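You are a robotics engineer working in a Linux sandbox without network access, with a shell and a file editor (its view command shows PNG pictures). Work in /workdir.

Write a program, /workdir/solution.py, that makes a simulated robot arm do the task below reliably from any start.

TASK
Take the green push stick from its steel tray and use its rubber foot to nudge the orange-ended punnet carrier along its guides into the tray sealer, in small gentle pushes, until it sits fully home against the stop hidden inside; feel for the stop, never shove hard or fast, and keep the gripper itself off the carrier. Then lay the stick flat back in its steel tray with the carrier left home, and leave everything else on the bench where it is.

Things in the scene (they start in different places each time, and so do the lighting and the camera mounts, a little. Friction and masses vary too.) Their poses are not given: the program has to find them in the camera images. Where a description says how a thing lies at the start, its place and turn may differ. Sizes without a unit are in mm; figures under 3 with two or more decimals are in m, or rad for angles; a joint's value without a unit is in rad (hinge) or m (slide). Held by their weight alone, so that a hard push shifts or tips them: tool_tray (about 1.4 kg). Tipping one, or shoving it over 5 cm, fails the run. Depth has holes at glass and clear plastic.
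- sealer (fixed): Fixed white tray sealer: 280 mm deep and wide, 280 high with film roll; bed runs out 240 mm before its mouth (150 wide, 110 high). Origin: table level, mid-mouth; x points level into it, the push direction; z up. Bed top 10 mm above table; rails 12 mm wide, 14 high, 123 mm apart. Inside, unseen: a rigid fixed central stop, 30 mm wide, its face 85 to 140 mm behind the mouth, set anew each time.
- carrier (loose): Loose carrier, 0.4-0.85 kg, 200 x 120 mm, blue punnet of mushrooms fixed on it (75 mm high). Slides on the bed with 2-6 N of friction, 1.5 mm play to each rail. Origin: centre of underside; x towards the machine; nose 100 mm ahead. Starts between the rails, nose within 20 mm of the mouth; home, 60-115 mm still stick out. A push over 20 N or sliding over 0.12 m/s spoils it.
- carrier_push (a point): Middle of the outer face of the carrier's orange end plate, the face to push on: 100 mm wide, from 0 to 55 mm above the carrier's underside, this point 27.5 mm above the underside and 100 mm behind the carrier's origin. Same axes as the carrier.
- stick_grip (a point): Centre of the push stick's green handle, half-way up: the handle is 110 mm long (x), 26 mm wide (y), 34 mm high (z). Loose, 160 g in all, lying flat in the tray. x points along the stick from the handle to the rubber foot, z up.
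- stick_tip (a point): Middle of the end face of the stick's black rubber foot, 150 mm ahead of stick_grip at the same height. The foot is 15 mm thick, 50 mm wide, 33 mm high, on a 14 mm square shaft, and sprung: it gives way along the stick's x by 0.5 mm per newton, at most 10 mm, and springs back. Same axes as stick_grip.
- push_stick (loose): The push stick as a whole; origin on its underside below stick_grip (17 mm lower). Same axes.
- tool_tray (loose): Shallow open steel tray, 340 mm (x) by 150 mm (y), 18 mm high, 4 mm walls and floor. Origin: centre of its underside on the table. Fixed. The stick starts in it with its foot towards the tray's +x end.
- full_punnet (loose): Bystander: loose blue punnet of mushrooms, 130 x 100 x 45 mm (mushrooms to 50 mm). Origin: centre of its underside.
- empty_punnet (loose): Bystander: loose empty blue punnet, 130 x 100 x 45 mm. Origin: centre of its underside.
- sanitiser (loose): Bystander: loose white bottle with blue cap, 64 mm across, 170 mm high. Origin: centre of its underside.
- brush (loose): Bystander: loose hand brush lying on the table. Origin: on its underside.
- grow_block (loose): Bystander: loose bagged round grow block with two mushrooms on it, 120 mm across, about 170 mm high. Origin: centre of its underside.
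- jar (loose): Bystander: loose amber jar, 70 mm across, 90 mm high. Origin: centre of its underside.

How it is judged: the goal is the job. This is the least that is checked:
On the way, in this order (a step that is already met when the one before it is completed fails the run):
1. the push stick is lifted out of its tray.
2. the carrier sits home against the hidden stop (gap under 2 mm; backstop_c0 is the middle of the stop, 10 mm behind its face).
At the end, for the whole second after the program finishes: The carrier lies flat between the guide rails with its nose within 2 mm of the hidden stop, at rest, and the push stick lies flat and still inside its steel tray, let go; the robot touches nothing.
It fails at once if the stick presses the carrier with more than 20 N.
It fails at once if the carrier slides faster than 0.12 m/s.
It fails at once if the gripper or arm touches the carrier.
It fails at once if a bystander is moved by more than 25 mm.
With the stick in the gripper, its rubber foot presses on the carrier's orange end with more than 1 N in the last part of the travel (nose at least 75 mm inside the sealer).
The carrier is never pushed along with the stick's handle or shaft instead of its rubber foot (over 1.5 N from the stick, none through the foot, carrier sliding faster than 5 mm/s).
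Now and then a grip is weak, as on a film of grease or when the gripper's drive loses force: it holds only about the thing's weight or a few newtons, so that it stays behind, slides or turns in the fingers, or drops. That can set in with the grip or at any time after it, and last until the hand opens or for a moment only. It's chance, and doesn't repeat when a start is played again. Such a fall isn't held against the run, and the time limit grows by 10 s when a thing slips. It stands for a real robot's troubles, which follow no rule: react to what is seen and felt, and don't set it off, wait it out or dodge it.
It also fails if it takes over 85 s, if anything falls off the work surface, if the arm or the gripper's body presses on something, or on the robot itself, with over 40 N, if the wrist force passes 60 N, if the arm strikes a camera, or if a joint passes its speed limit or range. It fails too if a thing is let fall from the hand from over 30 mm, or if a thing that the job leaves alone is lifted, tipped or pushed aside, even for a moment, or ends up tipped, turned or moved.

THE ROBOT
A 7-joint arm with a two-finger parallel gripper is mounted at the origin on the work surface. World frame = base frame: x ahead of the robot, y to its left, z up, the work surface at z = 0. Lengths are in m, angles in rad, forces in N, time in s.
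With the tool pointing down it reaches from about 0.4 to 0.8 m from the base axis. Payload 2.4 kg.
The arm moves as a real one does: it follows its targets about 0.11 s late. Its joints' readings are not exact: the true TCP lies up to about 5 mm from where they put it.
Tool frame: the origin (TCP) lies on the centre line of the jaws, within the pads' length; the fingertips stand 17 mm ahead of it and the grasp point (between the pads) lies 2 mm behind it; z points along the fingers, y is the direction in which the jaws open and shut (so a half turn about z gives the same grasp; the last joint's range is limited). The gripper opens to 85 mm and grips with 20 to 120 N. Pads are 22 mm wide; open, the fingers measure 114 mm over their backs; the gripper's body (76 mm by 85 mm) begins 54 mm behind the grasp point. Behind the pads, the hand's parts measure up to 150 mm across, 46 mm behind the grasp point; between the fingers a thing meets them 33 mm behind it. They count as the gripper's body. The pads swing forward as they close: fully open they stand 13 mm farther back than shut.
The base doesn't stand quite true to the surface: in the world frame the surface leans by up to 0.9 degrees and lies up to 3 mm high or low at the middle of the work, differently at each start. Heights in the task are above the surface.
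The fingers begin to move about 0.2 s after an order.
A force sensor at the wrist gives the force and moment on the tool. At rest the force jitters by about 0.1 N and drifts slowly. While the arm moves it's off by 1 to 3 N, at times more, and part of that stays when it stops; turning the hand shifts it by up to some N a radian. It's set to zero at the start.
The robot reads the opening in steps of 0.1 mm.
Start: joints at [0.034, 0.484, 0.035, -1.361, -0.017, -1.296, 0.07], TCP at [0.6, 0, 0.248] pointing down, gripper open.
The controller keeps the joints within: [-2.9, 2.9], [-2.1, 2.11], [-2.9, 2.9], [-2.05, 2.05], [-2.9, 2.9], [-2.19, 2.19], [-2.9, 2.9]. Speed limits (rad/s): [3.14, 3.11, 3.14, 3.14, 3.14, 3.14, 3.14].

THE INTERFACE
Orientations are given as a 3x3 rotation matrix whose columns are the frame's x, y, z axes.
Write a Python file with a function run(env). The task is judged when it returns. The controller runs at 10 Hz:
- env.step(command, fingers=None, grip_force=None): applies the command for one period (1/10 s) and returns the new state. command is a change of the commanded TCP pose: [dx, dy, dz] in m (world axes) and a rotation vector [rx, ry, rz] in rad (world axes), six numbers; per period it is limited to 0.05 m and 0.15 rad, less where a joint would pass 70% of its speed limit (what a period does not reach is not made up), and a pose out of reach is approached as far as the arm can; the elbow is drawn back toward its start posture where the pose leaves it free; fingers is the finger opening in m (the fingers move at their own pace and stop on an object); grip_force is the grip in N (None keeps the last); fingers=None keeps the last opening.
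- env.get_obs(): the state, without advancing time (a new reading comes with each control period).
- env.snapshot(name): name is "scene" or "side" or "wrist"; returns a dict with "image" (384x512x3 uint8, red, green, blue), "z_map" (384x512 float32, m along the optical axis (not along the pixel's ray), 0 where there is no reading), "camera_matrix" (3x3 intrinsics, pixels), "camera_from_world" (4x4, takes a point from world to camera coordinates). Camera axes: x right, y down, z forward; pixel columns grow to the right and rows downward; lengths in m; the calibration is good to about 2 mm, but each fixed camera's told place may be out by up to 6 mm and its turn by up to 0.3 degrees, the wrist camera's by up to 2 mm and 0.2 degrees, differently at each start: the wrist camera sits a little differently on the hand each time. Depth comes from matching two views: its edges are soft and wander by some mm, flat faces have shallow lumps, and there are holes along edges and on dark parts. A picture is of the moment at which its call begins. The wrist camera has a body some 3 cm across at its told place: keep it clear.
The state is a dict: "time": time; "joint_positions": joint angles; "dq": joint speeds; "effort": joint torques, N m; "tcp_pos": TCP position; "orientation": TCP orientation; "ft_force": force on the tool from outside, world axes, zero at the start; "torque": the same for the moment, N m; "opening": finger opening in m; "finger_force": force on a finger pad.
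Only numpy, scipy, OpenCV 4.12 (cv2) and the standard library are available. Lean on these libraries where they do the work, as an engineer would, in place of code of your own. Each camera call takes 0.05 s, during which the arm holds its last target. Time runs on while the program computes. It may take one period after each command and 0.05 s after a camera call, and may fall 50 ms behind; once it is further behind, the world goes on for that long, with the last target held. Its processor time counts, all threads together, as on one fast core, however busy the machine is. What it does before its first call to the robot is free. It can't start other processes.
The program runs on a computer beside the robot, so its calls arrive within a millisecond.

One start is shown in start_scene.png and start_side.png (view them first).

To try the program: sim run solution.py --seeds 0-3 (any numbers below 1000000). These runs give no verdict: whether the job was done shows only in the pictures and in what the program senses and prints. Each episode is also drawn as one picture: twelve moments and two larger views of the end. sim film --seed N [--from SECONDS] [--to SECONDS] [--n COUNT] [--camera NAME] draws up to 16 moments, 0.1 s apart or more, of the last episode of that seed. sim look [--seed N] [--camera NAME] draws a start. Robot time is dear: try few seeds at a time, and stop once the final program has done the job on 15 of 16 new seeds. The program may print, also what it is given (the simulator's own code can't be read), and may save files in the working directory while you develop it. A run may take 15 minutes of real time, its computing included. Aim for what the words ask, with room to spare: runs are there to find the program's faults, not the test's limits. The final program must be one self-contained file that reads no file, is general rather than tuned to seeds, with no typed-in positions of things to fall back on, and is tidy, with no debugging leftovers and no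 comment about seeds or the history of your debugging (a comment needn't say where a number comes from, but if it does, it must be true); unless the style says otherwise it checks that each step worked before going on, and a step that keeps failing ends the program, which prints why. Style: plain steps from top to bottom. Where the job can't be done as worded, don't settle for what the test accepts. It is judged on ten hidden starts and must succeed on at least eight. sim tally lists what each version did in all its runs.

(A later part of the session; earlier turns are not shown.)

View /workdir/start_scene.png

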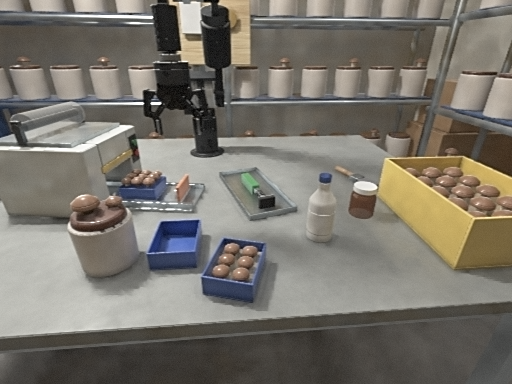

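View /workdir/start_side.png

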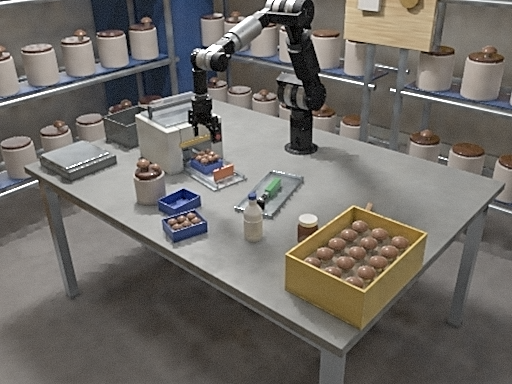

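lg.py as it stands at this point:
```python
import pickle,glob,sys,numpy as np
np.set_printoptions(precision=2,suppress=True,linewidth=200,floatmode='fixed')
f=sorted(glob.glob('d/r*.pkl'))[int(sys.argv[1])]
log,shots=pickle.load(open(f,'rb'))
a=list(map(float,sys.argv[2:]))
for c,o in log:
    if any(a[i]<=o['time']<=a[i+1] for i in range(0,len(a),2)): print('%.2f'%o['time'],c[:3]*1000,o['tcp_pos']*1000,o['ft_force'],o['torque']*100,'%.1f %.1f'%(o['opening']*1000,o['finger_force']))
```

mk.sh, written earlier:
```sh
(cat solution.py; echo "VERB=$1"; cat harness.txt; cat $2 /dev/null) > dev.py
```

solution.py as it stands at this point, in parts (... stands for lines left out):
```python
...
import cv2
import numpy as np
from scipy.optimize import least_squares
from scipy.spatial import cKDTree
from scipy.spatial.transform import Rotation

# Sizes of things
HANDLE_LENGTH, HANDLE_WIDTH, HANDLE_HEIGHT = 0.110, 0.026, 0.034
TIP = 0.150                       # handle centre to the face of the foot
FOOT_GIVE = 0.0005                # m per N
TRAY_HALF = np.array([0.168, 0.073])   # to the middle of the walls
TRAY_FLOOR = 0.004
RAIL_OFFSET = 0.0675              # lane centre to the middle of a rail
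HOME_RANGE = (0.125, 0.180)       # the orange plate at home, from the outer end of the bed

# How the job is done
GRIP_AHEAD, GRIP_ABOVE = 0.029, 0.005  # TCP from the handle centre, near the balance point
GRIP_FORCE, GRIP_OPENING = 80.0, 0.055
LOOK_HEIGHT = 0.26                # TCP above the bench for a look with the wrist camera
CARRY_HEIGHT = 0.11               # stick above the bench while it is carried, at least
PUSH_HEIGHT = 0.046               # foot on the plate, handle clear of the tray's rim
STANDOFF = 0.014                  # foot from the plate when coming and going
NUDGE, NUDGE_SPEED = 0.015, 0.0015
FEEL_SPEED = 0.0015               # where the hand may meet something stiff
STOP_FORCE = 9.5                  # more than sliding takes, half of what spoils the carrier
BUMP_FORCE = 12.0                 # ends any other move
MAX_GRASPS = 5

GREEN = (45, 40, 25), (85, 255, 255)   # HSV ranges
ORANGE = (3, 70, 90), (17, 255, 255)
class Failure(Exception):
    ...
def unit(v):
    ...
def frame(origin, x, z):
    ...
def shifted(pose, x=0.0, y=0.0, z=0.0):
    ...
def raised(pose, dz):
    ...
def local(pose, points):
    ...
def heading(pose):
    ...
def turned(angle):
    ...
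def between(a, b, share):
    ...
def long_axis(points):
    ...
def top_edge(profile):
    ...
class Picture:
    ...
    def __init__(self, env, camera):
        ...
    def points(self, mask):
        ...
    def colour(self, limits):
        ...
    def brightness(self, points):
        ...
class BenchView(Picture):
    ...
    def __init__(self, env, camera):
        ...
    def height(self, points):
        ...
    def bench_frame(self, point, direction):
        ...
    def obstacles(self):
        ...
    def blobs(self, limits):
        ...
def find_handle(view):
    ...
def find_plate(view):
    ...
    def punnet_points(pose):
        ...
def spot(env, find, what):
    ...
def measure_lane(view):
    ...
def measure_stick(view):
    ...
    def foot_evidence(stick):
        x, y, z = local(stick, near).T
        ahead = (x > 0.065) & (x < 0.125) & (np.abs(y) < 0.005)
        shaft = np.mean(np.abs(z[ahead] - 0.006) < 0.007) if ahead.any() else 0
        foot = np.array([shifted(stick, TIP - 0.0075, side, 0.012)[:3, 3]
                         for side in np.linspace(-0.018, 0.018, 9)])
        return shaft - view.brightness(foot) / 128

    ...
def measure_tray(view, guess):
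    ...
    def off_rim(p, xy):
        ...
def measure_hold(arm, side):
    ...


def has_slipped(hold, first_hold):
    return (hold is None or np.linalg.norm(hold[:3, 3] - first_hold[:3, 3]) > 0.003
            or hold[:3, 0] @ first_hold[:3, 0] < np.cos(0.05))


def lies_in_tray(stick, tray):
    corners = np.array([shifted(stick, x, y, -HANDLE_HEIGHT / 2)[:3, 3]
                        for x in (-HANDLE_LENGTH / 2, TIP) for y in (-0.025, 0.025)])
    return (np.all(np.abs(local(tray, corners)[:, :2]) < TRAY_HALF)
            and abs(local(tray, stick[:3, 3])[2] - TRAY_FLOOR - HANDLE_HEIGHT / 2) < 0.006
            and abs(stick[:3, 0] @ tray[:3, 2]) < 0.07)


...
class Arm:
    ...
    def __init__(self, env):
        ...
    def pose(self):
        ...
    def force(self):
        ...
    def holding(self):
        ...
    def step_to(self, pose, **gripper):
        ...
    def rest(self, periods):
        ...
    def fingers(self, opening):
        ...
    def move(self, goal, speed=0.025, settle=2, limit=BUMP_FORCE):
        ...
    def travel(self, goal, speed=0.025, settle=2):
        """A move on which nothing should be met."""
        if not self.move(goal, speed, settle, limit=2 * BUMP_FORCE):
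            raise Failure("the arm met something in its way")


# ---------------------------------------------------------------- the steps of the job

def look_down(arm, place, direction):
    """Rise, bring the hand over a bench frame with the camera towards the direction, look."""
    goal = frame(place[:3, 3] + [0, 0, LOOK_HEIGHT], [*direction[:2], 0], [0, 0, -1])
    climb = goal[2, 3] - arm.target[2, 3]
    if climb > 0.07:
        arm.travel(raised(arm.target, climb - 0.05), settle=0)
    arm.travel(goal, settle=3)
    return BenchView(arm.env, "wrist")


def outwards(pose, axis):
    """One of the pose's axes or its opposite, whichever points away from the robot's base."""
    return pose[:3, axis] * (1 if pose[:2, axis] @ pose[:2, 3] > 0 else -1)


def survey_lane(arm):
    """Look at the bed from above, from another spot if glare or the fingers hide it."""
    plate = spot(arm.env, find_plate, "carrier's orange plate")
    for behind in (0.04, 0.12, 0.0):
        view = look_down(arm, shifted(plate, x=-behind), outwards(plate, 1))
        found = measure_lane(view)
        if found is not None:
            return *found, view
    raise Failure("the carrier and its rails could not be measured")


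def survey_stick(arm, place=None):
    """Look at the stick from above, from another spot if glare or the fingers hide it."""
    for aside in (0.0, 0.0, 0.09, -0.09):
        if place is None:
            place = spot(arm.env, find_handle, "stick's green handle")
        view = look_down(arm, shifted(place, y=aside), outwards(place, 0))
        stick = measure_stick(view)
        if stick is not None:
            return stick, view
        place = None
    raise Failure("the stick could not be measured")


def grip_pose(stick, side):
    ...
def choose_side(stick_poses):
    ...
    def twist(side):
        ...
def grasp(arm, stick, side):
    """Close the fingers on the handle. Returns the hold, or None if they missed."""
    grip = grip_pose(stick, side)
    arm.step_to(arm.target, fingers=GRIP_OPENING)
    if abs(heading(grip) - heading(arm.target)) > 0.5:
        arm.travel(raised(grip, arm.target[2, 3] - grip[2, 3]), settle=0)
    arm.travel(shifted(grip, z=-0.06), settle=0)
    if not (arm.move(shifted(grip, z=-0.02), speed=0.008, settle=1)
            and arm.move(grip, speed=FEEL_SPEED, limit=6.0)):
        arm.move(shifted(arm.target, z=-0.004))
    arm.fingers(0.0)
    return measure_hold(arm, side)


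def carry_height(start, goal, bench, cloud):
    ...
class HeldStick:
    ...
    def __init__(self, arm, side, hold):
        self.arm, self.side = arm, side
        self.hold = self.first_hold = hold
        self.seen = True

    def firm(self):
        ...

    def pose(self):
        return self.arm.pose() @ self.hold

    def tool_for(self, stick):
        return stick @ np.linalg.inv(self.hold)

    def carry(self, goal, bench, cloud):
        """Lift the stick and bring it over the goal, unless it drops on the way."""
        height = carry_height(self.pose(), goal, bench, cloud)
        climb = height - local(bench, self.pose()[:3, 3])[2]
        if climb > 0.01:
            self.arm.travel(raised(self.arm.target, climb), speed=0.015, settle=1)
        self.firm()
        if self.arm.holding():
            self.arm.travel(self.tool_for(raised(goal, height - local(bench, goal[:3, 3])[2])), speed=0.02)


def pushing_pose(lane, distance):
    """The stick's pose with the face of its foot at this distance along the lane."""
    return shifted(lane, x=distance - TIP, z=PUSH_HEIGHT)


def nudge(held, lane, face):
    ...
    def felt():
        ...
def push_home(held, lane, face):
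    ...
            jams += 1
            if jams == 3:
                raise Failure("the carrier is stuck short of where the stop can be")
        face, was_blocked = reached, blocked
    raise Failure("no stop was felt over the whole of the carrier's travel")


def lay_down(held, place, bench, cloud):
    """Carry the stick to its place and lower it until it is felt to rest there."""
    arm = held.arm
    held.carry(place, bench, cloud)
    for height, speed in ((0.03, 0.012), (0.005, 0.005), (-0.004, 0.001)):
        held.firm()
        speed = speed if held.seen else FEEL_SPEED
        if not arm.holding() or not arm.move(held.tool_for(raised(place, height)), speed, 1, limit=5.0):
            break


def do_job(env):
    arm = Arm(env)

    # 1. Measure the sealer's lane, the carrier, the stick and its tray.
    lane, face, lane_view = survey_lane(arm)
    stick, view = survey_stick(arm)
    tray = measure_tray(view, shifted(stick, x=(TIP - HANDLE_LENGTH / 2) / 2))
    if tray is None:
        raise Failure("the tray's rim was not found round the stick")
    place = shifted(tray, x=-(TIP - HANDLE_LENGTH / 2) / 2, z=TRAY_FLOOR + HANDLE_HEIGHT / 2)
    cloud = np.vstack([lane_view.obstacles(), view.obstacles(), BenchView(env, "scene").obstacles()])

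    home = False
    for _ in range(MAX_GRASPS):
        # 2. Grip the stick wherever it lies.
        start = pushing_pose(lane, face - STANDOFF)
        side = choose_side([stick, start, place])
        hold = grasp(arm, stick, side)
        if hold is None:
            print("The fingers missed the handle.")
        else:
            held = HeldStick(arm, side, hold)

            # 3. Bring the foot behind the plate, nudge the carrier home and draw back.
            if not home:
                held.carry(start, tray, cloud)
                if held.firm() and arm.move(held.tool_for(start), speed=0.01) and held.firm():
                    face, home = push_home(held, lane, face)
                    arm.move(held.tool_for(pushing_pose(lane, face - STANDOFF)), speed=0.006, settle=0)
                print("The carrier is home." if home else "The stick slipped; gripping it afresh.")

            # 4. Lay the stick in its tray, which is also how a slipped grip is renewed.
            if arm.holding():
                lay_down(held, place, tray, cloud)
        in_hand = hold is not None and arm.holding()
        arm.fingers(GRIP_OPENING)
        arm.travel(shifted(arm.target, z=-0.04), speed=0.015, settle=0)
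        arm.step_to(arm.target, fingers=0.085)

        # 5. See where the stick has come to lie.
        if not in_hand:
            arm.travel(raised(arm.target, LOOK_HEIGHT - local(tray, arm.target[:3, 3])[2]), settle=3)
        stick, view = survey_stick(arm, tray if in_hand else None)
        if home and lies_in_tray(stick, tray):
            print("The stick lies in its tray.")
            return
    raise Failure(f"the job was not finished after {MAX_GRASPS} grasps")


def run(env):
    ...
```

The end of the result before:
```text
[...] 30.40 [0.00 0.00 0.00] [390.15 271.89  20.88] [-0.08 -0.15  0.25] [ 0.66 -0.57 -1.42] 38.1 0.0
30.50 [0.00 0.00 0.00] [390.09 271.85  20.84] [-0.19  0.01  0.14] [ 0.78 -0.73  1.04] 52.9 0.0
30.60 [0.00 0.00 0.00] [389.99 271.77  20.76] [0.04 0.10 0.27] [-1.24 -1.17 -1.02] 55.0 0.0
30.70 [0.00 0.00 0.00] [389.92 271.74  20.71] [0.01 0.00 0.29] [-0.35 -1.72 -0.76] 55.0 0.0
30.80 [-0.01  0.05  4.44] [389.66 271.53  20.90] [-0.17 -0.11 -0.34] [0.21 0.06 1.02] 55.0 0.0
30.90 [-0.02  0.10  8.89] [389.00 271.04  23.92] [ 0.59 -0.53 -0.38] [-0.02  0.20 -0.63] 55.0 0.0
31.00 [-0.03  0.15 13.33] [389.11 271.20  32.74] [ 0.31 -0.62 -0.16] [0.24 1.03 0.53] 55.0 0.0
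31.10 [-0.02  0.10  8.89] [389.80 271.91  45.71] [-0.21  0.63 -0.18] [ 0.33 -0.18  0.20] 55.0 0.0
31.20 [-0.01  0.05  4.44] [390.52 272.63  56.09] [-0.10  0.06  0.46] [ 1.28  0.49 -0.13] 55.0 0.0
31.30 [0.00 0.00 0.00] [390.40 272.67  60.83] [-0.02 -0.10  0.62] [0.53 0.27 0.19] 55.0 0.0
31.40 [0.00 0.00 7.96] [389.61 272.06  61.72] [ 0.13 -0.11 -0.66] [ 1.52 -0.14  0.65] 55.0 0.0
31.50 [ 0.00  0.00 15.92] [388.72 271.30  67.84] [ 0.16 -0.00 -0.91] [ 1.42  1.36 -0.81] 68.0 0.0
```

```bash
cd /workdir; python3 lg.py 1 6 45 | awk '$NF<70' | head -40; python3 - <<'E'
s=open('solution.py').read()
s=s.replace("FEEL_SPEED = 0.0015 ","FEEL_SPEED = 0.0012 ")
s=s.replace("((0.03, 0.012), (0.005, 0.005), (-0.004, 0.001))","((0.03, 0.012), (0.005, 0.004), (-0.004, 0.0006))")
s=s.replace("speed = speed if held.seen else FEEL_SPEED","speed = speed if held.seen else min(speed, FEEL_SPEED)")
open('solution.py','w').write(s)
E
cat > inj.txt <<'E'
import os
_st={'done':False,'t0':None,'mode':None,'closed':None}
_MODES=MODES
def INJECT(s,f,g):
    t=s.o['time']
    if _st['mode'] is None:
        _st['mode']=_MODES[int(abs(s.shots[0][1]['camera_matrix'][0,0])*1e4)%len(_MODES)] if len(_MODES)>1 else _MODES[0]; print('MODE',_st['mode'])
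    kind,when=_st['mode']
    if f==0.0 and _st['closed'] is None: _st['closed']=t
    if _st['closed'] is None or _st['done']: return f,g
    if _st['t0'] is None and t>_st['closed']+when:
        _st['t0']=t; print('inject',t)
        return (0.036 if kind=='drop' else kind),20
    if _st['t0'] is not None:
        if f is not None: _st['done']=True
        elif kind=='drop' and t>_st['t0']+0.5: _st['done']=True; return 0.0,80
    return f,g
E
t(){ (echo "MODES=$1"; cat inj.txt) > i2.txt; sh mk.sh 0 i2.txt; sim run dev.py --seeds $2 | grep -v -e choose_side -e printed; }; rm d/r*
t "[('drop',2.4)]" 14-15; t "[('drop',12)]" 16; t "[(0.02595,10)]" 17
```

```text
6.05 [-0.02 -0.00 -1.43] [424.76 327.42  37.47] [-0.28  0.22  0.26] [-0.57 -0.26 -2.82] 55.0 0.0
6.15 [-0.02 -0.00 -1.43] [424.67 327.37  36.00] [-0.21  0.27  0.18] [-1.49 -1.15  1.22] 55.0 0.0
6.25 [-0.02 -0.00 -1.43] [424.63 327.35  34.56] [-0.22  0.38  0.64] [-1.01  0.17 -1.01] 55.0 0.0
6.35 [-0.02 -0.00 -1.43] [424.59 327.34  33.12] [-0.29  0.34  0.19] [-1.20 -0.68 -0.64] 55.0 0.0
6.45 [-0.02 -0.00 -0.95] [424.54 327.30  31.72] [-0.54 -0.22 -0.06] [-1.57  1.25 -3.50] 55.0 0.0
6.55 [-0.01 -0.00 -0.48] [424.49 327.28  30.71] [-0.59 -0.24 -0.04] [ 0.10  0.82 -0.96] 55.0 0.0
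6.65 [0.00 0.00 0.00] [424.44 327.24  30.18] [-0.47 -0.05 -0.29] [-0.02 -0.17 -1.44] 55.0 0.0
6.75 [0.00 0.00 0.00] [424.34 327.16  30.07] [-0.16  0.20 -0.11] [-0.38 -0.16 -1.83] 55.0 0.0
6.85 [0.00 0.00 0.00] [424.25 327.07  30.04] [-0.21  0.18 -0.04] [-0.13 -0.66 -2.02] 55.0 0.0
6.95 [0.00 0.00 0.00] [424.13 326.98  29.97] [-0.21  0.17  0.07] [ 0.45 -0.19 -0.28] 55.0 0.0
7.05 [0.00 0.00 0.00] [424.03 326.88  29.88] [-0.37  0.25 -0.09] [-0.46  0.09 -1.22] 41.8 0.0
7.15 [0.00 0.00 0.00] [423.91 326.73  29.80] [ 0.08 -4.52  2.51] [-55.28  -7.82  -1.16] 26.8 0.9
7.50 [0.00 0.00 4.97] [424.23 327.16  30.09] [-0.15 -0.05 -2.00] [ 0.21 -1.11 -0.72] 25.5 30.5
7.60 [0.00 0.00 9.93] [423.48 326.60  33.37] [-0.68 -0.33 -2.62] [-0.62  0.15 -1.21] 25.5 29.2
7.70 [ 0.00  0.00 14.90] [423.72 326.68  43.35] [ 0.17  0.52 -1.57] [-0.43 -0.34 -0.24] 25.5 29.2
7.80 [ 0.00  0.00 14.90] [424.36 327.14  58.49] [-0.30 -0.06 -1.53] [-1.14 -1.50 -0.88] 25.5 29.2
7.90 [ 0.00  0.00 14.90] [424.86 327.57  74.43] [-0.31 -0.28 -0.95] [ 0.17 -0.41  0.24] 25.5 29.2
8.00 [ 0.00  0.00 14.90] [424.87 327.61  89.55] [ 0.17 -0.25 -2.18] [ 0.60 -1.07 -0.70] 25.5 29.2
8.10 [0.00 0.00 9.93] [424.97 327.71 103.98] [-0.90 -1.00 -1.40] [-0.99  0.45 -0.88] 25.5 29.2
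8.20 [0.00 0.00 4.97] [425.15 327.85 114.47] [-0.40 -0.09 -0.72] [-0.57  1.89 -3.02] 25.5 29.2
8.30 [0.00 0.00 0.00] [425.00 327.68 119.39] [-0.47 -0.04 -1.44] [-0.01  0.24 -1.93] 25.5 29.2
8.45 [ 3.43 -3.36 -0.05] [424.71 327.15 119.90] [-0.76  0.56 -1.55] [ 0.94  2.91 -1.14] 25.5 29.2
8.55 [ 6.87 -6.73 -0.09] [427.23 324.82 119.98] [-1.01  0.66 -0.79] [ 5.36  5.07 -0.44] 25.5 29.2
8.65 [ 10.30 -10.09  -0.14] [433.61 318.81 119.88] [-0.34  0.24 -0.45] [ 3.85  3.86 -0.74] 25.5 29.2
8.75 [ 10.30 -10.09  -0.14] [443.30 309.36 119.73] [-0.75  0.15 -0.72] [ 1.01  0.46 -0.97] 25.5 29.2
8.85 [ 10.30 -10.09  -0.14] [453.87 298.93 119.55] [-0.67 -0.41 -0.84] [-2.60 -0.43 -0.31] 25.5 29.2
8.95 [ 10.30 -10.09  -0.14] [464.22 288.78 119.35] [-1.43  0.63 -1.32] [ 0.25 -0.27 -1.45] 25.5 29.2
9.05 [ 10.30 -10.09  -0.14] [474.53 278.71 119.20] [ 0.03 -0.74 -1.17] [-1.30  1.53  0.22] 25.5 29.2
9.15 [ 10.30 -10.09  -0.14] [484.85 268.66 119.07] [-0.69  0.47 -0.68] [-0.52 -0.07 -0.08] 25.5 29.2
9.25 [ 10.30 -10.09  -0.14] [495.16 258.59 118.92] [-0.70 -1.37 -1.81] [-1.04 -2.19 -0.43] 25.5 29.2
9.35 [ 10.30 -10.09  -0.14] [505.48 248.52 118.78] [ 1.05  0.42 -2.36] [-1.09  1.30  0.48] 25.5 29.2
9.45 [ 10.30 -10.09  -0.14] [515.79 238.46 118.63] [-0.21  0.32 -1.60] [-0.99 -1.62  1.52] 25.5 29.2
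9.55 [ 10.30 -10.09  -0.14] [526.10 228.41 118.49] [-0.04  0.19 -1.63] [-0.01 -1.28 -0.04] 25.5 29.2
9.65 [ 10.30 -10.09  -0.14] [536.42 218.34 118.35] [ 0.71  0.07 -1.97] [-1.27 -0.66  0.49] 25.5 29.2
9.75 [ 10.30 -10.09  -0.14] [546.74 208.29 118.21] [-0.26 -1.11 -1.58] [-0.52 -0.25  1.70] 25.5 29.2
9.85 [ 10.30 -10.09  -0.14] [557.05 198.23 118.06] [-0.82 -0.20 -1.93] [-1.02 -1.30  1.31] 25.5 29.2
9.95 [ 10.30 -10.09  -0.14] [567.36 188.17 117.92] [-0.77 -1.24 -2.74] [-1.49  0.10  0.90] 25.5 29.2
10.05 [ 6.87 -6.73 -0.09] [577.46 178.26 117.75] [ 0.24 -0.76 -0.85] [-3.76 -3.69  0.72] 25.5 29.2
10.15 [ 3.43 -3.36 -0.05] [584.85 170.69 117.47] [ 1.13 -0.88 -0.79] [-3.76 -4.40  2.53] 25.5 29.2
10.25 [0.00 0.00 0.00] [588.77 165.86 117.56] [ 0.73 -1.17 -1.28] [-6.80 -4.07  0.87] 25.5 29.2
seed 14: ran (54.8 s)
  peaks (forces smoothed over 0.04 s; joint_speed as a share of its limit): {'wrist_N': 10.99, 'joint_speed': 0.35}
    MODE ('drop', 2.4)
    1.1 measure_lane [ 0.5117  0.0613 -0.0023] yaw -81.7 pitch 0.3 face 0.0396
    2.4 measure_stick [0.4431 0.2139 0.0173] yaw -2.1 pitch 0.2
    2.4 measure_tray [ 0.4913  0.2098 -0.0033] yaw 0.3 pitch 0.2
    7.2 grasp [-0.0305  0.      0.0045] yaw 0.0 pitch 0.1
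    7.2 carry_height 0.11
    inject 9.1
    9.8 SLIP None open 0.035947 ff 0.0
    The stick slipped; gripping it afresh.
    9.8 carry_height 0.11
    9.8 SLIP None open 0.035947 ff 0.0
    11.4 SLIP None open 0.0 ff 0.0
    15.8 measure_stick [0.574  0.2257 0.0128] yaw -76.2 pitch 3.4
    23.3 grasp [-0.026   0.      0.0045] yaw 0.0 pitch -0.2
    23.3 carry_height 0.11
    44.6 push_home (np.float64(0.16163396240311403), True)
    The carrier is home.
    45.1 carry_height 0.12226620201133484
    53.5 measure_stick [0.4449 0.2107 0.0129] yaw -0.4 pitch 3.6
    The stick lies in its tray.
    d/r1799217978162.pkl
seed 15: ran (52.35 s)
  peaks (forces smoothed over 0.04 s; joint_speed as a share of its limit): {'wrist_N': 10.61, 'joint_speed': 0.28}
    MODE ('drop', 2.4)
    0.8 measure_lane [ 0.5532 -0.008  -0.0074] yaw -102.0 pitch -0.7 face 0.0382
    3.0 measure_stick [0.3695 0.2912 0.0171] yaw 20.0 pitch -0.1
    3.0 measure_tray [ 0.4059  0.3081 -0.0041] yaw 13.5 pitch -0.1
    7.7 grasp [-0.0299  0.      0.0051] yaw 0.0 pitch 0.1
    7.7 carry_height 0.11
    inject 9.55
    10.8 SLIP None open 0.0 ff 0.0
    The stick slipped; gripping it afresh.
    14.6 measure_stick [0.4859 0.1821 0.0118] yaw -47.0 pitch -0.5
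    19.2 grasp [-0.0301  0.      0.0048] yaw 0.0 pitch 0.2
    19.2 carry_height 0.11
    40.9 push_home (np.float64(0.1602670305506097), True)
    The carrier is home.
    41.4 carry_height 0.12312271310271057
    51.0 measure_stick [0.3602 0.3004 0.0173] yaw 13.0 pitch -0.2
    The stick lies in its tray.
    d/r1799217982637.pkl
seed 14 drawn, picture: /workdir/pics/film_21_14.png
seed 15 drawn, picture: /workdir/pics/film_21_15.png
2 run
seed 16: ran (62.8 s)
  peaks (forces smoothed over 0.04 s; joint_speed as a share of its limit): {'wrist_N': 13.93, 'joint_speed': 0.35}
    MODE ('drop', 12)
    1.0 measure_lane [0.6294 0.075  0.0025] yaw -94.5 pitch 0.4 face 0.0223
    2.9 measure_stick [0.4316 0.3047 0.0229] yaw 13.6 pitch -0.4
    2.9 measure_tray [0.4546 0.3221 0.0017] yaw 16.8 pitch -0.5
    7.5 grasp [-0.0293  0.      0.0062] yaw 0.0 pitch 0.3
    7.5 carry_height 0.11
    inject 19.0
    19.9 SLIP [-0.0337  0.      0.0339] yaw 0.0 pitch -2.6 open 0.022763 ff 9.749388821655884
    19.9 push_home (np.float64(0.06839393299629448), False)
    The stick slipped; gripping it afresh.
    26.2 measure_stick [0.6491 0.1481 0.0218] yaw -103.2 pitch 3.3
    33.8 grasp [-0.027   0.      0.0062] yaw 0.0 pitch -0.2
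    33.8 carry_height 0.12179164513414208
    51.3 push_home (np.float64(0.16059072808213778), True)
    The carrier is home.
    51.9 carry_height 0.12233209213111511
    61.5 measure_stick [0.4107 0.3092 0.023 ] yaw 18.4 pitch -0.4
    The stick lies in its tray.
    d/r1799218060550.pkl
seed 16 drawn, picture: /workdir/pics/film_22_16.png
1 run
seed 17: ran (60.4 s)
  peaks (forces smoothed over 0.04 s; joint_speed as a share of its limit): {'wrist_N': 10.87, 'joint_speed': 0.17}
    MODE (0.02595, 10)
    0.8 measure_lane [ 0.5862  0.0324 -0.0025] yaw -93.9 pitch -0.6 face 0.0491
    3.1 measure_stick [0.4431 0.4211 0.0225] yaw -14.7 pitch 0.2
    3.1 measure_tray [0.4724 0.4128 0.0015] yaw -15.8 pitch -0.1
    8.0 grasp [-0.0291  0.      0.0056] yaw 0.0 pitch 0.6
    8.0 carry_height 0.11
    inject 17.45
    25.1 SLIP [-0.0345  0.      0.0058] yaw 0.0 pitch 0.3 open 0.025956 ff 3.823694922029972
    25.1 push_home (np.float64(0.13977619497254246), False)
    The stick slipped; gripping it afresh.
    25.8 carry_height 0.12144365211225623
    26.7 SLIP [-0.0359  0.      0.0056] yaw 0.0 pitch 0.9 open 0.025956 ff 3.1562490016222
    29.2 SLIP [-0.0359  0.      0.0055] yaw 0.0 pitch 1.0 open 0.025956 ff 3.1585801765322685
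    30.2 SLIP [-0.0358  0.      0.0056] yaw 0.0 pitch 1.0 open 0.025956 ff 3.1502096727490425
    31.2 SLIP [-0.0358  0.      0.0055] yaw 0.0 pitch 1.0 open 0.025956 ff 3.152337111532688
    35.7 measure_stick [0.4282 0.4254 0.0224] yaw -16.3 pitch -0.0
    40.2 grasp [-0.0303  0.      0.0055] yaw 0.0 pitch 0.3
    40.2 carry_height 0.12145593845346057
    48.6 push_home (np.float64(0.1395993133936913), True)
    The carrier is home.
    49.1 carry_height 0.12144288421593097
    59.0 measure_stick [0.4284 0.4254 0.0226] yaw -16.0 pitch -0.2
    The stick lies in its tray.
    d/r1799218130701.pkl
seed 17 drawn, picture: /workdir/pics/film_23_17.png
1 run
Traceback (most recent call last):
  File "/workdir/lg.py", line 7, in <module>
    if any(a[i]<=o['time']<=a[i+1] for i in range(0,len(a),2)): print('%.2f'%o['time'],c[:3]*1000,o['tcp_pos']*1000,o['ft_force'],o['torque']*100,'%.1f %.1f'%(o['opening']*1000,o['finger_force']))
                                                                ~~~~~^^^^^^^^^^^^^^^^^^^^^^^^^^^^^^^^^^^^^^^^^^^^^^^^^^^^^^^^^^^^^^^^^^^^^^^^^^^^^^^^^^^^^^^^^^^^^^^^^^^^^^^^^^^^^^^^^^^^^^^^^^^^^^^
BrokenPipeError: [Errno 32] Broken pipe
```

View /workdir/pics/film_21_14.png

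View /workdir/pics/film_22_16.png

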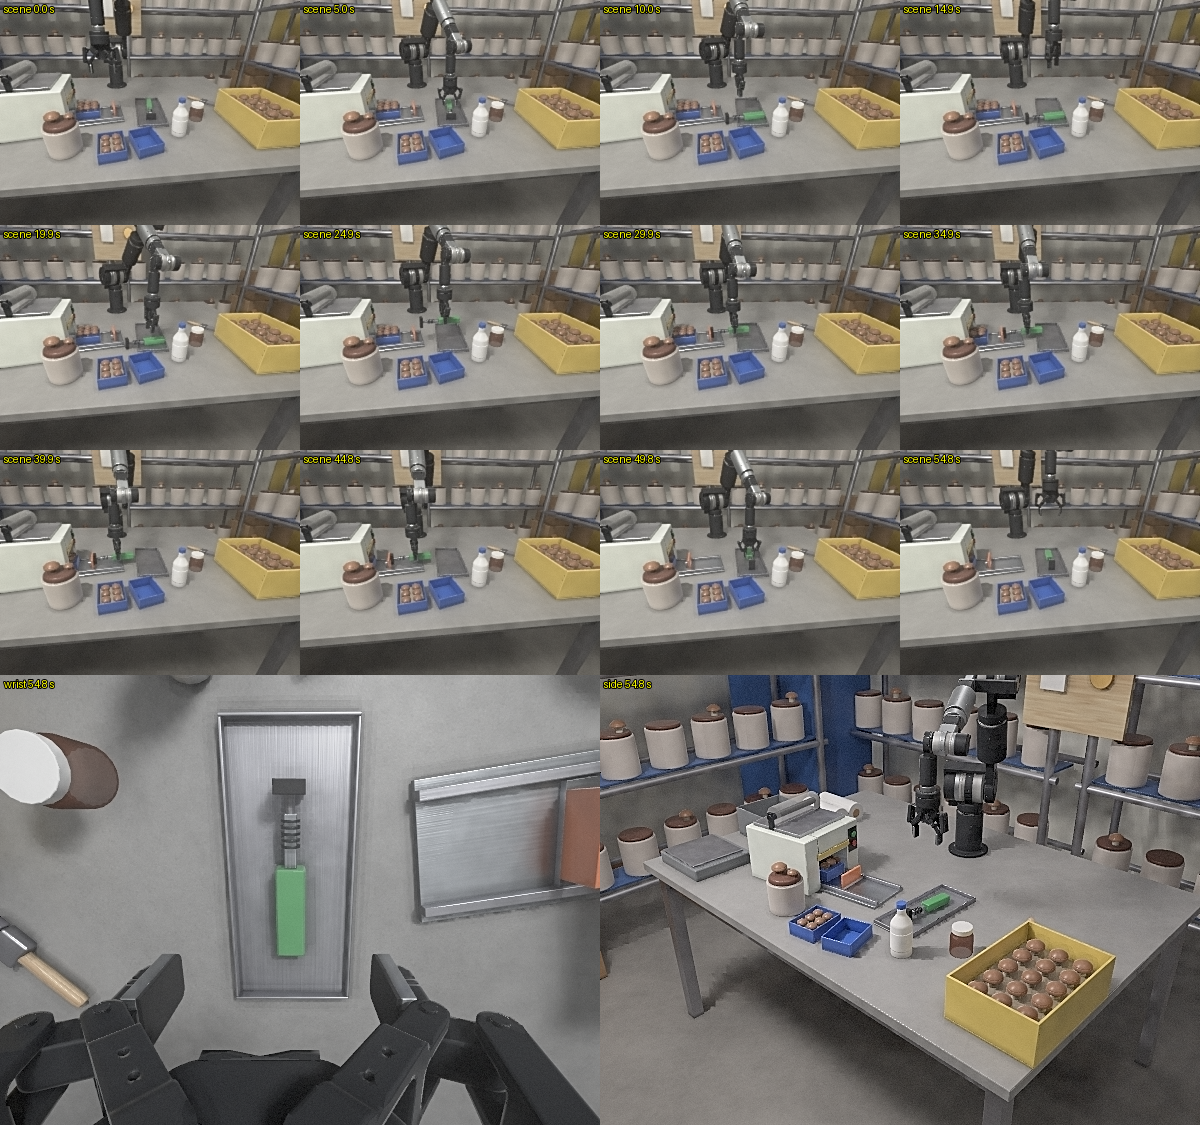

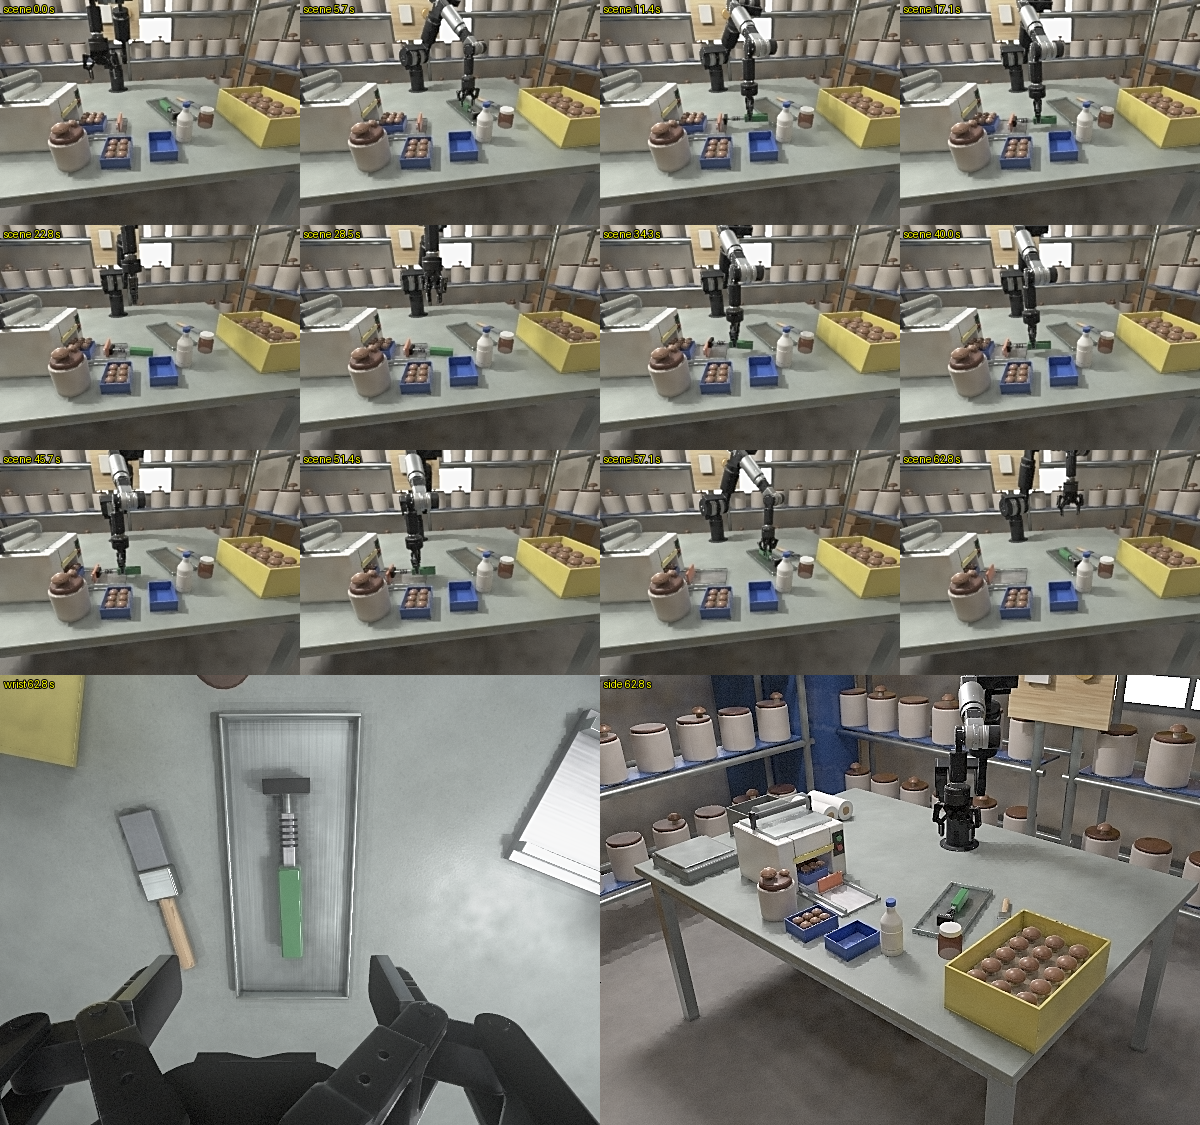

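```bash
cd /workdir; cat > ed.py <<'E'
s=open('solution.py').read()
def R(a,b):
    global s
    assert s.count(a)==1,a
    s=s.replace(a,b)
def B(a,b,new):
    global s
    i=s.index(a);j=s.index(b,i)
    s=s[:i]+new+s[j:]
R("FOOT_GIVE = 0.0005 ","FOOT_WIDTH, FOOT_THICKNESS = 0.050, 0.015\nFOOT_GIVE = 0.0005 ")
R("TIP - 0.0075, side, 0.012)[:3, 3]\n                         for side in","TIP - FOOT_THICKNESS / 2, y, 0.012)[:3, 3]\n                         for y in")
B("def lies_in_tray","# ------",'''def how_it_lies(stick, tray):
    """In the tray the stick is "flat" or "on its side", where the upright foot props up the
    front of a lower handle. Anything else is "astray"."""
    corners = np.array([shifted(stick, x, y)[:3, 3] for x in (-HANDLE_LENGTH / 2, TIP)
                        for y in (-FOOT_WIDTH / 2, FOOT_WIDTH / 2)])
    if np.any(np.abs(local(tray, corners)[:, :2]) > TRAY_HALF):
        return "astray"
    too_high = local(tray, stick[:3, 3])[2] - TRAY_FLOOR - HANDLE_HEIGHT / 2
    slope = stick[:3, 0] @ tray[:3, 2]
    if abs(slope) < 0.03 and abs(too_high) < 0.004:
        return "flat"
    return "on its side" if 0.03 < slope < 0.09 and too_high < -0.002 else "astray"


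''')
B("def look_down","    climb",'''def hand_down(arm, position, line):
    """The tool pointing down with its x axis along a line, the nearer way round that the
    last joint allows."""
    ways = [frame(position, [*sign * line[:2], 0], [0, 0, -1]) for sign in (1, -1)]
    return min((way for way in ways if way[:2, 0] @ unit(position[:2]) > -0.55),
               key=lambda way: abs(heading(way) - heading(arm.target)))


def look_down(arm, place, line):
    """Rise, bring the hand over a bench frame with the image's columns along a line, and look."""
    goal = hand_down(arm, place[:3, 3] + [0, 0, LOOK_HEIGHT], line)
''')
B("def outwards","def survey_lane","")
R("outwards(plate, 1)","plate[:3, 1]")
R("outwards(place, 0)","place[:3, 0]")
B("    if abs(heading(grip) - heading(arm.target)) > 0.5:","    arm.travel(shifted(grip, z=-0.06)",'''    above = raised(grip, arm.target[2, 3] - grip[2, 3])
    if abs(heading(above) - heading(arm.target)) > 0.5 or np.linalg.norm(local(above, arm.target[:3, 3])) > 0.05:
        arm.travel(above, settle=0)
''')
R("""        self.seen = True
""","""        self.seen = True
        self.on_its_side = arm.state["opening"] > (HANDLE_WIDTH + HANDLE_HEIGHT) / 2
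""")
B("    def carry(self","def pushing_pose",'''    def lift(self, goal, bench, cloud):
        """Lift the stick clear of all on the way to the goal. Returns the pose over the goal."""
        height = carry_height(self.pose(), goal, bench, cloud)
        climb = height - local(bench, self.pose()[:3, 3])[2]
        if climb > 0.01:
            self.arm.travel(raised(self.arm.target, climb), speed=0.015, settle=1)
        return raised(goal, height - local(bench, goal[:3, 3])[2])

    def bring(self, stick, speed):
        """Move the stick to a pose. True if it got there and is still firmly held."""
        return self.arm.move(self.tool_for(stick), speed) and self.firm()


''')
B("def lay_down","def do_job",'''def lay_down(held, place, bench, cloud):
    """Carry the stick to its place and lower it until it is felt to rest there."""
    arm = held.arm
    if held.on_its_side:
        place = shifted(place, y=-0.018, z=0.004)      # with room beside it to be tipped flat
    over = held.lift(place, bench, cloud)
    held.firm()
    if arm.holding():
        arm.travel(held.tool_for(over), speed=0.02)
    free = True
    for height, speed, limit in ((0.03, 0.012, BUMP_FORCE), (0.005, 0.004, 8.0), (-0.004, 0.0006, 4.0)):
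        held.firm()
        if not arm.holding():
            return
        if not (free and held.seen):
            speed = min(speed, FEEL_SPEED)
        free = arm.move(held.tool_for(raised(place, height)), speed, settle=1, limit=limit)


def tip_flat(arm, stick, tray):
    """With shut fingers, push over the upright foot of a stick on its side in the tray."""
    foot = local(tray, shifted(stick, x=TIP - FOOT_THICKNESS / 2)[:3, 3])
    foot[2] = TRAY_FLOOR + FOOT_WIDTH + 0.007          # the fingertips 10 mm below its top
    towards = -np.sign(foot[1]) * tray[:3, 1]
    start, end = (hand_down(arm, shifted(tray, *foot)[:3, 3] + way * towards, tray[:3, 0])
                  for way in (-0.045, 0.025))
    arm.step_to(arm.target, fingers=0.0)
    arm.travel(raised(start, arm.target[2, 3] - start[2, 3]), settle=0)
    arm.travel(raised(start, 0.04), settle=0)
    if arm.move(start, speed=0.004):
        arm.move(end, speed=0.004, limit=8.0)
    arm.travel(raised(arm.target, 0.05), speed=0.015, settle=0)
    arm.step_to(arm.target, fingers=0.085)


''')
B("                held.carry(start","                    face, home",'''                over = held.lift(start, tray, cloud)
                if held.firm() and held.bring(over, speed=0.02) and held.bring(start, speed=0.01):
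''')
R('"The stick slipped; gripping it afresh."','"The stick slipped or was held up; starting afresh."')
B("        if home and lies_in_tray","            return\n",'''        if home and how_it_lies(stick, tray) == "on its side":
            print("The stick is on its side; tipping it flat.")
            tip_flat(arm, stick, tray)
            stick, _ = survey_stick(arm, tray)
        if home and how_it_lies(stick, tray) == "flat":
            print("The stick lies flat in its tray.")
''')
R("stick, view = survey_stick(arm, tray if","stick, _ = survey_stick(arm, tray if")
open('solution.py','w').write(s)
E
python3 ed.py; cat > t.sh <<'E'
(echo "MODES=$1"; cat inj.txt) > i2.txt; sh mk.sh 0 i2.txt; sim run dev.py --seeds $2 | grep -v -e choose_side -e printed -e carry_h -e measure_tray -e measure_lane
E
rm d/r*; sh t.sh "[('drop',2.4)]" 14;  sh t.sh "[('drop',2.0)]" 18-19; sh t.sh "[('drop',2.9)]" 20-21
```

```text
seed 14: stopped at 85.00 s: out of time (85.0 s, 0.06 s of it while the program computed)
  peaks (forces smoothed over 0.04 s; joint_speed as a share of its limit): {'wrist_N': 19.13, 'joint_speed': 0.32}
    MODE ('drop', 2.4)
    2.4 measure_stick [0.4431 0.2139 0.0173] yaw -2.1 pitch 0.2
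    7.2 grasp [-0.0305  0.      0.0045] yaw 0.0 pitch 0.1
    inject 9.1
    9.8 SLIP None open 0.035947 ff 0.0
    The stick slipped or was held up; starting afresh.
    9.8 SLIP None open 0.035947 ff 0.0
    11.4 SLIP None open 0.0 ff 0.0
    15.4 measure_stick [0.5765 0.2211 0.0127] yaw -76.4 pitch 3.6
    20.0 grasp [-0.0313  0.      0.0043] yaw 0.0 pitch -0.2
    40.5 push_home (np.float64(0.16134547583809877), True)
    The carrier is home.
    49.9 measure_stick [0.4458 0.1927 0.0129] yaw -0.4 pitch 3.4
    The stick is on its side; tipping it flat.
    57.6 measure_stick [0.4468 0.2097 0.013 ] yaw 13.5 pitch 3.5
    62.3 grasp [-0.0307  0.      0.0049] yaw 0.0 pitch -0.0
    69.9 measure_stick [0.4467 0.19   0.017 ] yaw 0.0 pitch 7.8
    75.0 grasp [-0.0316  0.      0.0112] yaw 0.0 pitch 0.1
    82.3 measure_stick [0.447  0.1906 0.0169] yaw 0.1 pitch 7.8
    d/r1799218340013.pkl
seed 14 drawn, picture: /workdir/pics/film_24_14.png
1 run
seed 18: ran (47.36 s, 0.06 s of it while the program computed)
  peaks (forces smoothed over 0.04 s; joint_speed as a share of its limit): {'wrist_N': 18.48, 'joint_speed': 0.44}
    MODE ('drop', 2.0)
    2.9 measure_stick [0.4877 0.3552 0.0203] yaw 160.7 pitch -0.3
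    7.6 grasp [0.0276 0.     0.0052] yaw -180.0 pitch 0.6
    inject 9.05
    11.2 SLIP None open 0.0 ff 0.0
    The stick slipped or was held up; starting afresh.
    15.1 measure_stick [0.4712 0.3221 0.0156] yaw 163.7 pitch 3.3
    19.6 grasp None
    The fingers missed the handle.
    22.8 measure_stick [0.4718 0.3239 0.0156] yaw 164.3 pitch 3.3
    27.4 grasp None
    The fingers missed the handle.
    30.6 measure_stick [0.4727 0.3247 0.0157] yaw 164.4 pitch 3.4
    35.1 grasp None
    The fingers missed the handle.
    38.2 measure_stick [0.4734 0.3258 0.0157] yaw 165.0 pitch 3.3
    42.8 grasp None
    The fingers missed the handle.
    46.0 measure_stick [0.4733 0.3275 0.0157] yaw 164.9 pitch 3.2
    Stopped: the job was not finished after 5 grasps.
    d/r1799218390028.pkl
seed 19: stopped at 85.00 s: out of time (85.0 s, 0.11 s of it while the program computed)
  peaks (forces smoothed over 0.04 s; joint_speed as a share of its limit): {'wrist_N': 14.17, 'joint_speed': 0.31}
    MODE ('drop', 2.0)
    3.0 measure_stick [0.3441 0.2654 0.0181] yaw 9.3 pitch 0.3
    7.9 grasp [-0.0302  0.      0.0058] yaw 0.0 pitch -0.1
    inject 9.3583
    11.0 SLIP None open 0.0 ff 0.0
    The stick slipped or was held up; starting afresh.
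    14.4 measure_stick [0.4085 0.2578 0.0132] yaw -39.5 pitch 3.6
    20.0 grasp [-0.0325  0.      0.0054] yaw 0.0 pitch 0.3
    40.1 push_home (np.float64(0.1444344717192062), True)
    The carrier is home.
    50.1 measure_stick [0.3372 0.2499 0.0133] yaw 4.3 pitch 4.0
    The stick is on its side; tipping it flat.
    57.7 measure_stick [0.3358 0.2694 0.0132] yaw 18.1 pitch 4.2
    62.3 grasp [-0.0316  0.      0.0056] yaw 0.0 pitch 0.1
    69.9 measure_stick [0.3377 0.248  0.0174] yaw 4.4 pitch 8.0
    74.9 grasp [-0.0314  0.      0.012 ] yaw 0.0 pitch -0.1
    82.4 measure_stick [0.3383 0.2494 0.0174] yaw 2.9 pitch 8.1
    d/r1799218448734.pkl
seed 18 drawn, picture: /workdir/pics/film_26_18.png
seed 19 drawn, picture: /workdir/pics/film_26_19.png
2 run
seed 20: ran (54.72 s, 0.17 s of it while the program computed)
  peaks (forces smoothed over 0.04 s; joint_speed as a share of its limit): {'wrist_N': 14.22, 'joint_speed': 0.51}
    MODE ('drop', 2.9)
    3.7 measure_stick [0.3941 0.3634 0.0174] yaw 5.2 pitch 0.0
    8.4 grasp [-0.0309  0.      0.0057] yaw 0.0 pitch 0.2
    inject 10.7667
    11.4 SLIP None open 0.035947 ff 0.0
    The stick slipped or was held up; starting afresh.
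    11.4 SLIP None open 0.035947 ff 0.0
    13.4 SLIP None open 0.0 ff 0.0
    17.4 measure_stick [0.4354 0.1153 0.0192] yaw -89.8 pitch 3.6
    24.9 grasp [-0.0254  0.      0.0059] yaw 0.0 pitch 0.1
    42.8 push_home (np.float64(0.1501089395325112), True)
    The carrier is home.
    53.3 measure_stick [0.3649 0.3734 0.0172] yaw 10.6 pitch -0.2
    The stick lies flat in its tray.
    d/r1799218510128.pkl
seed 21: ran (46.68 s, 0.07 s of it while the program computed)
  peaks (forces smoothed over 0.04 s; joint_speed as a share of its limit): {'wrist_N': 13.48, 'joint_speed': 0.25}
    MODE ('drop', 2.9)
    3.0 measure_stick [0.3813 0.2981 0.0204] yaw 5.3 pitch -1.1
    7.7 grasp [-0.0307  0.      0.0036] yaw 0.0 pitch 0.1
    8.6 SLIP None open 0.0 ff 0.0
    The stick slipped or was held up; starting afresh.
    inject 10.025
    11.7 measure_stick [0.3806 0.2969 0.0204] yaw 5.2 pitch -1.2
    16.3 grasp [-0.0308  0.      0.0035] yaw 0.0 pitch -0.0
    35.8 push_home (np.float64(0.16061868356581194), True)
    The carrier is home.
    45.3 measure_stick [0.382  0.3077 0.0204] yaw 7.7 pitch -1.1
    The stick lies flat in its tray.
    d/r1799218512746.pkl
seed 20 drawn, picture: /workdir/pics/film_28_20.png
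seed 21 drawn, picture: /workdir/pics/film_28_21.png
2 run
```

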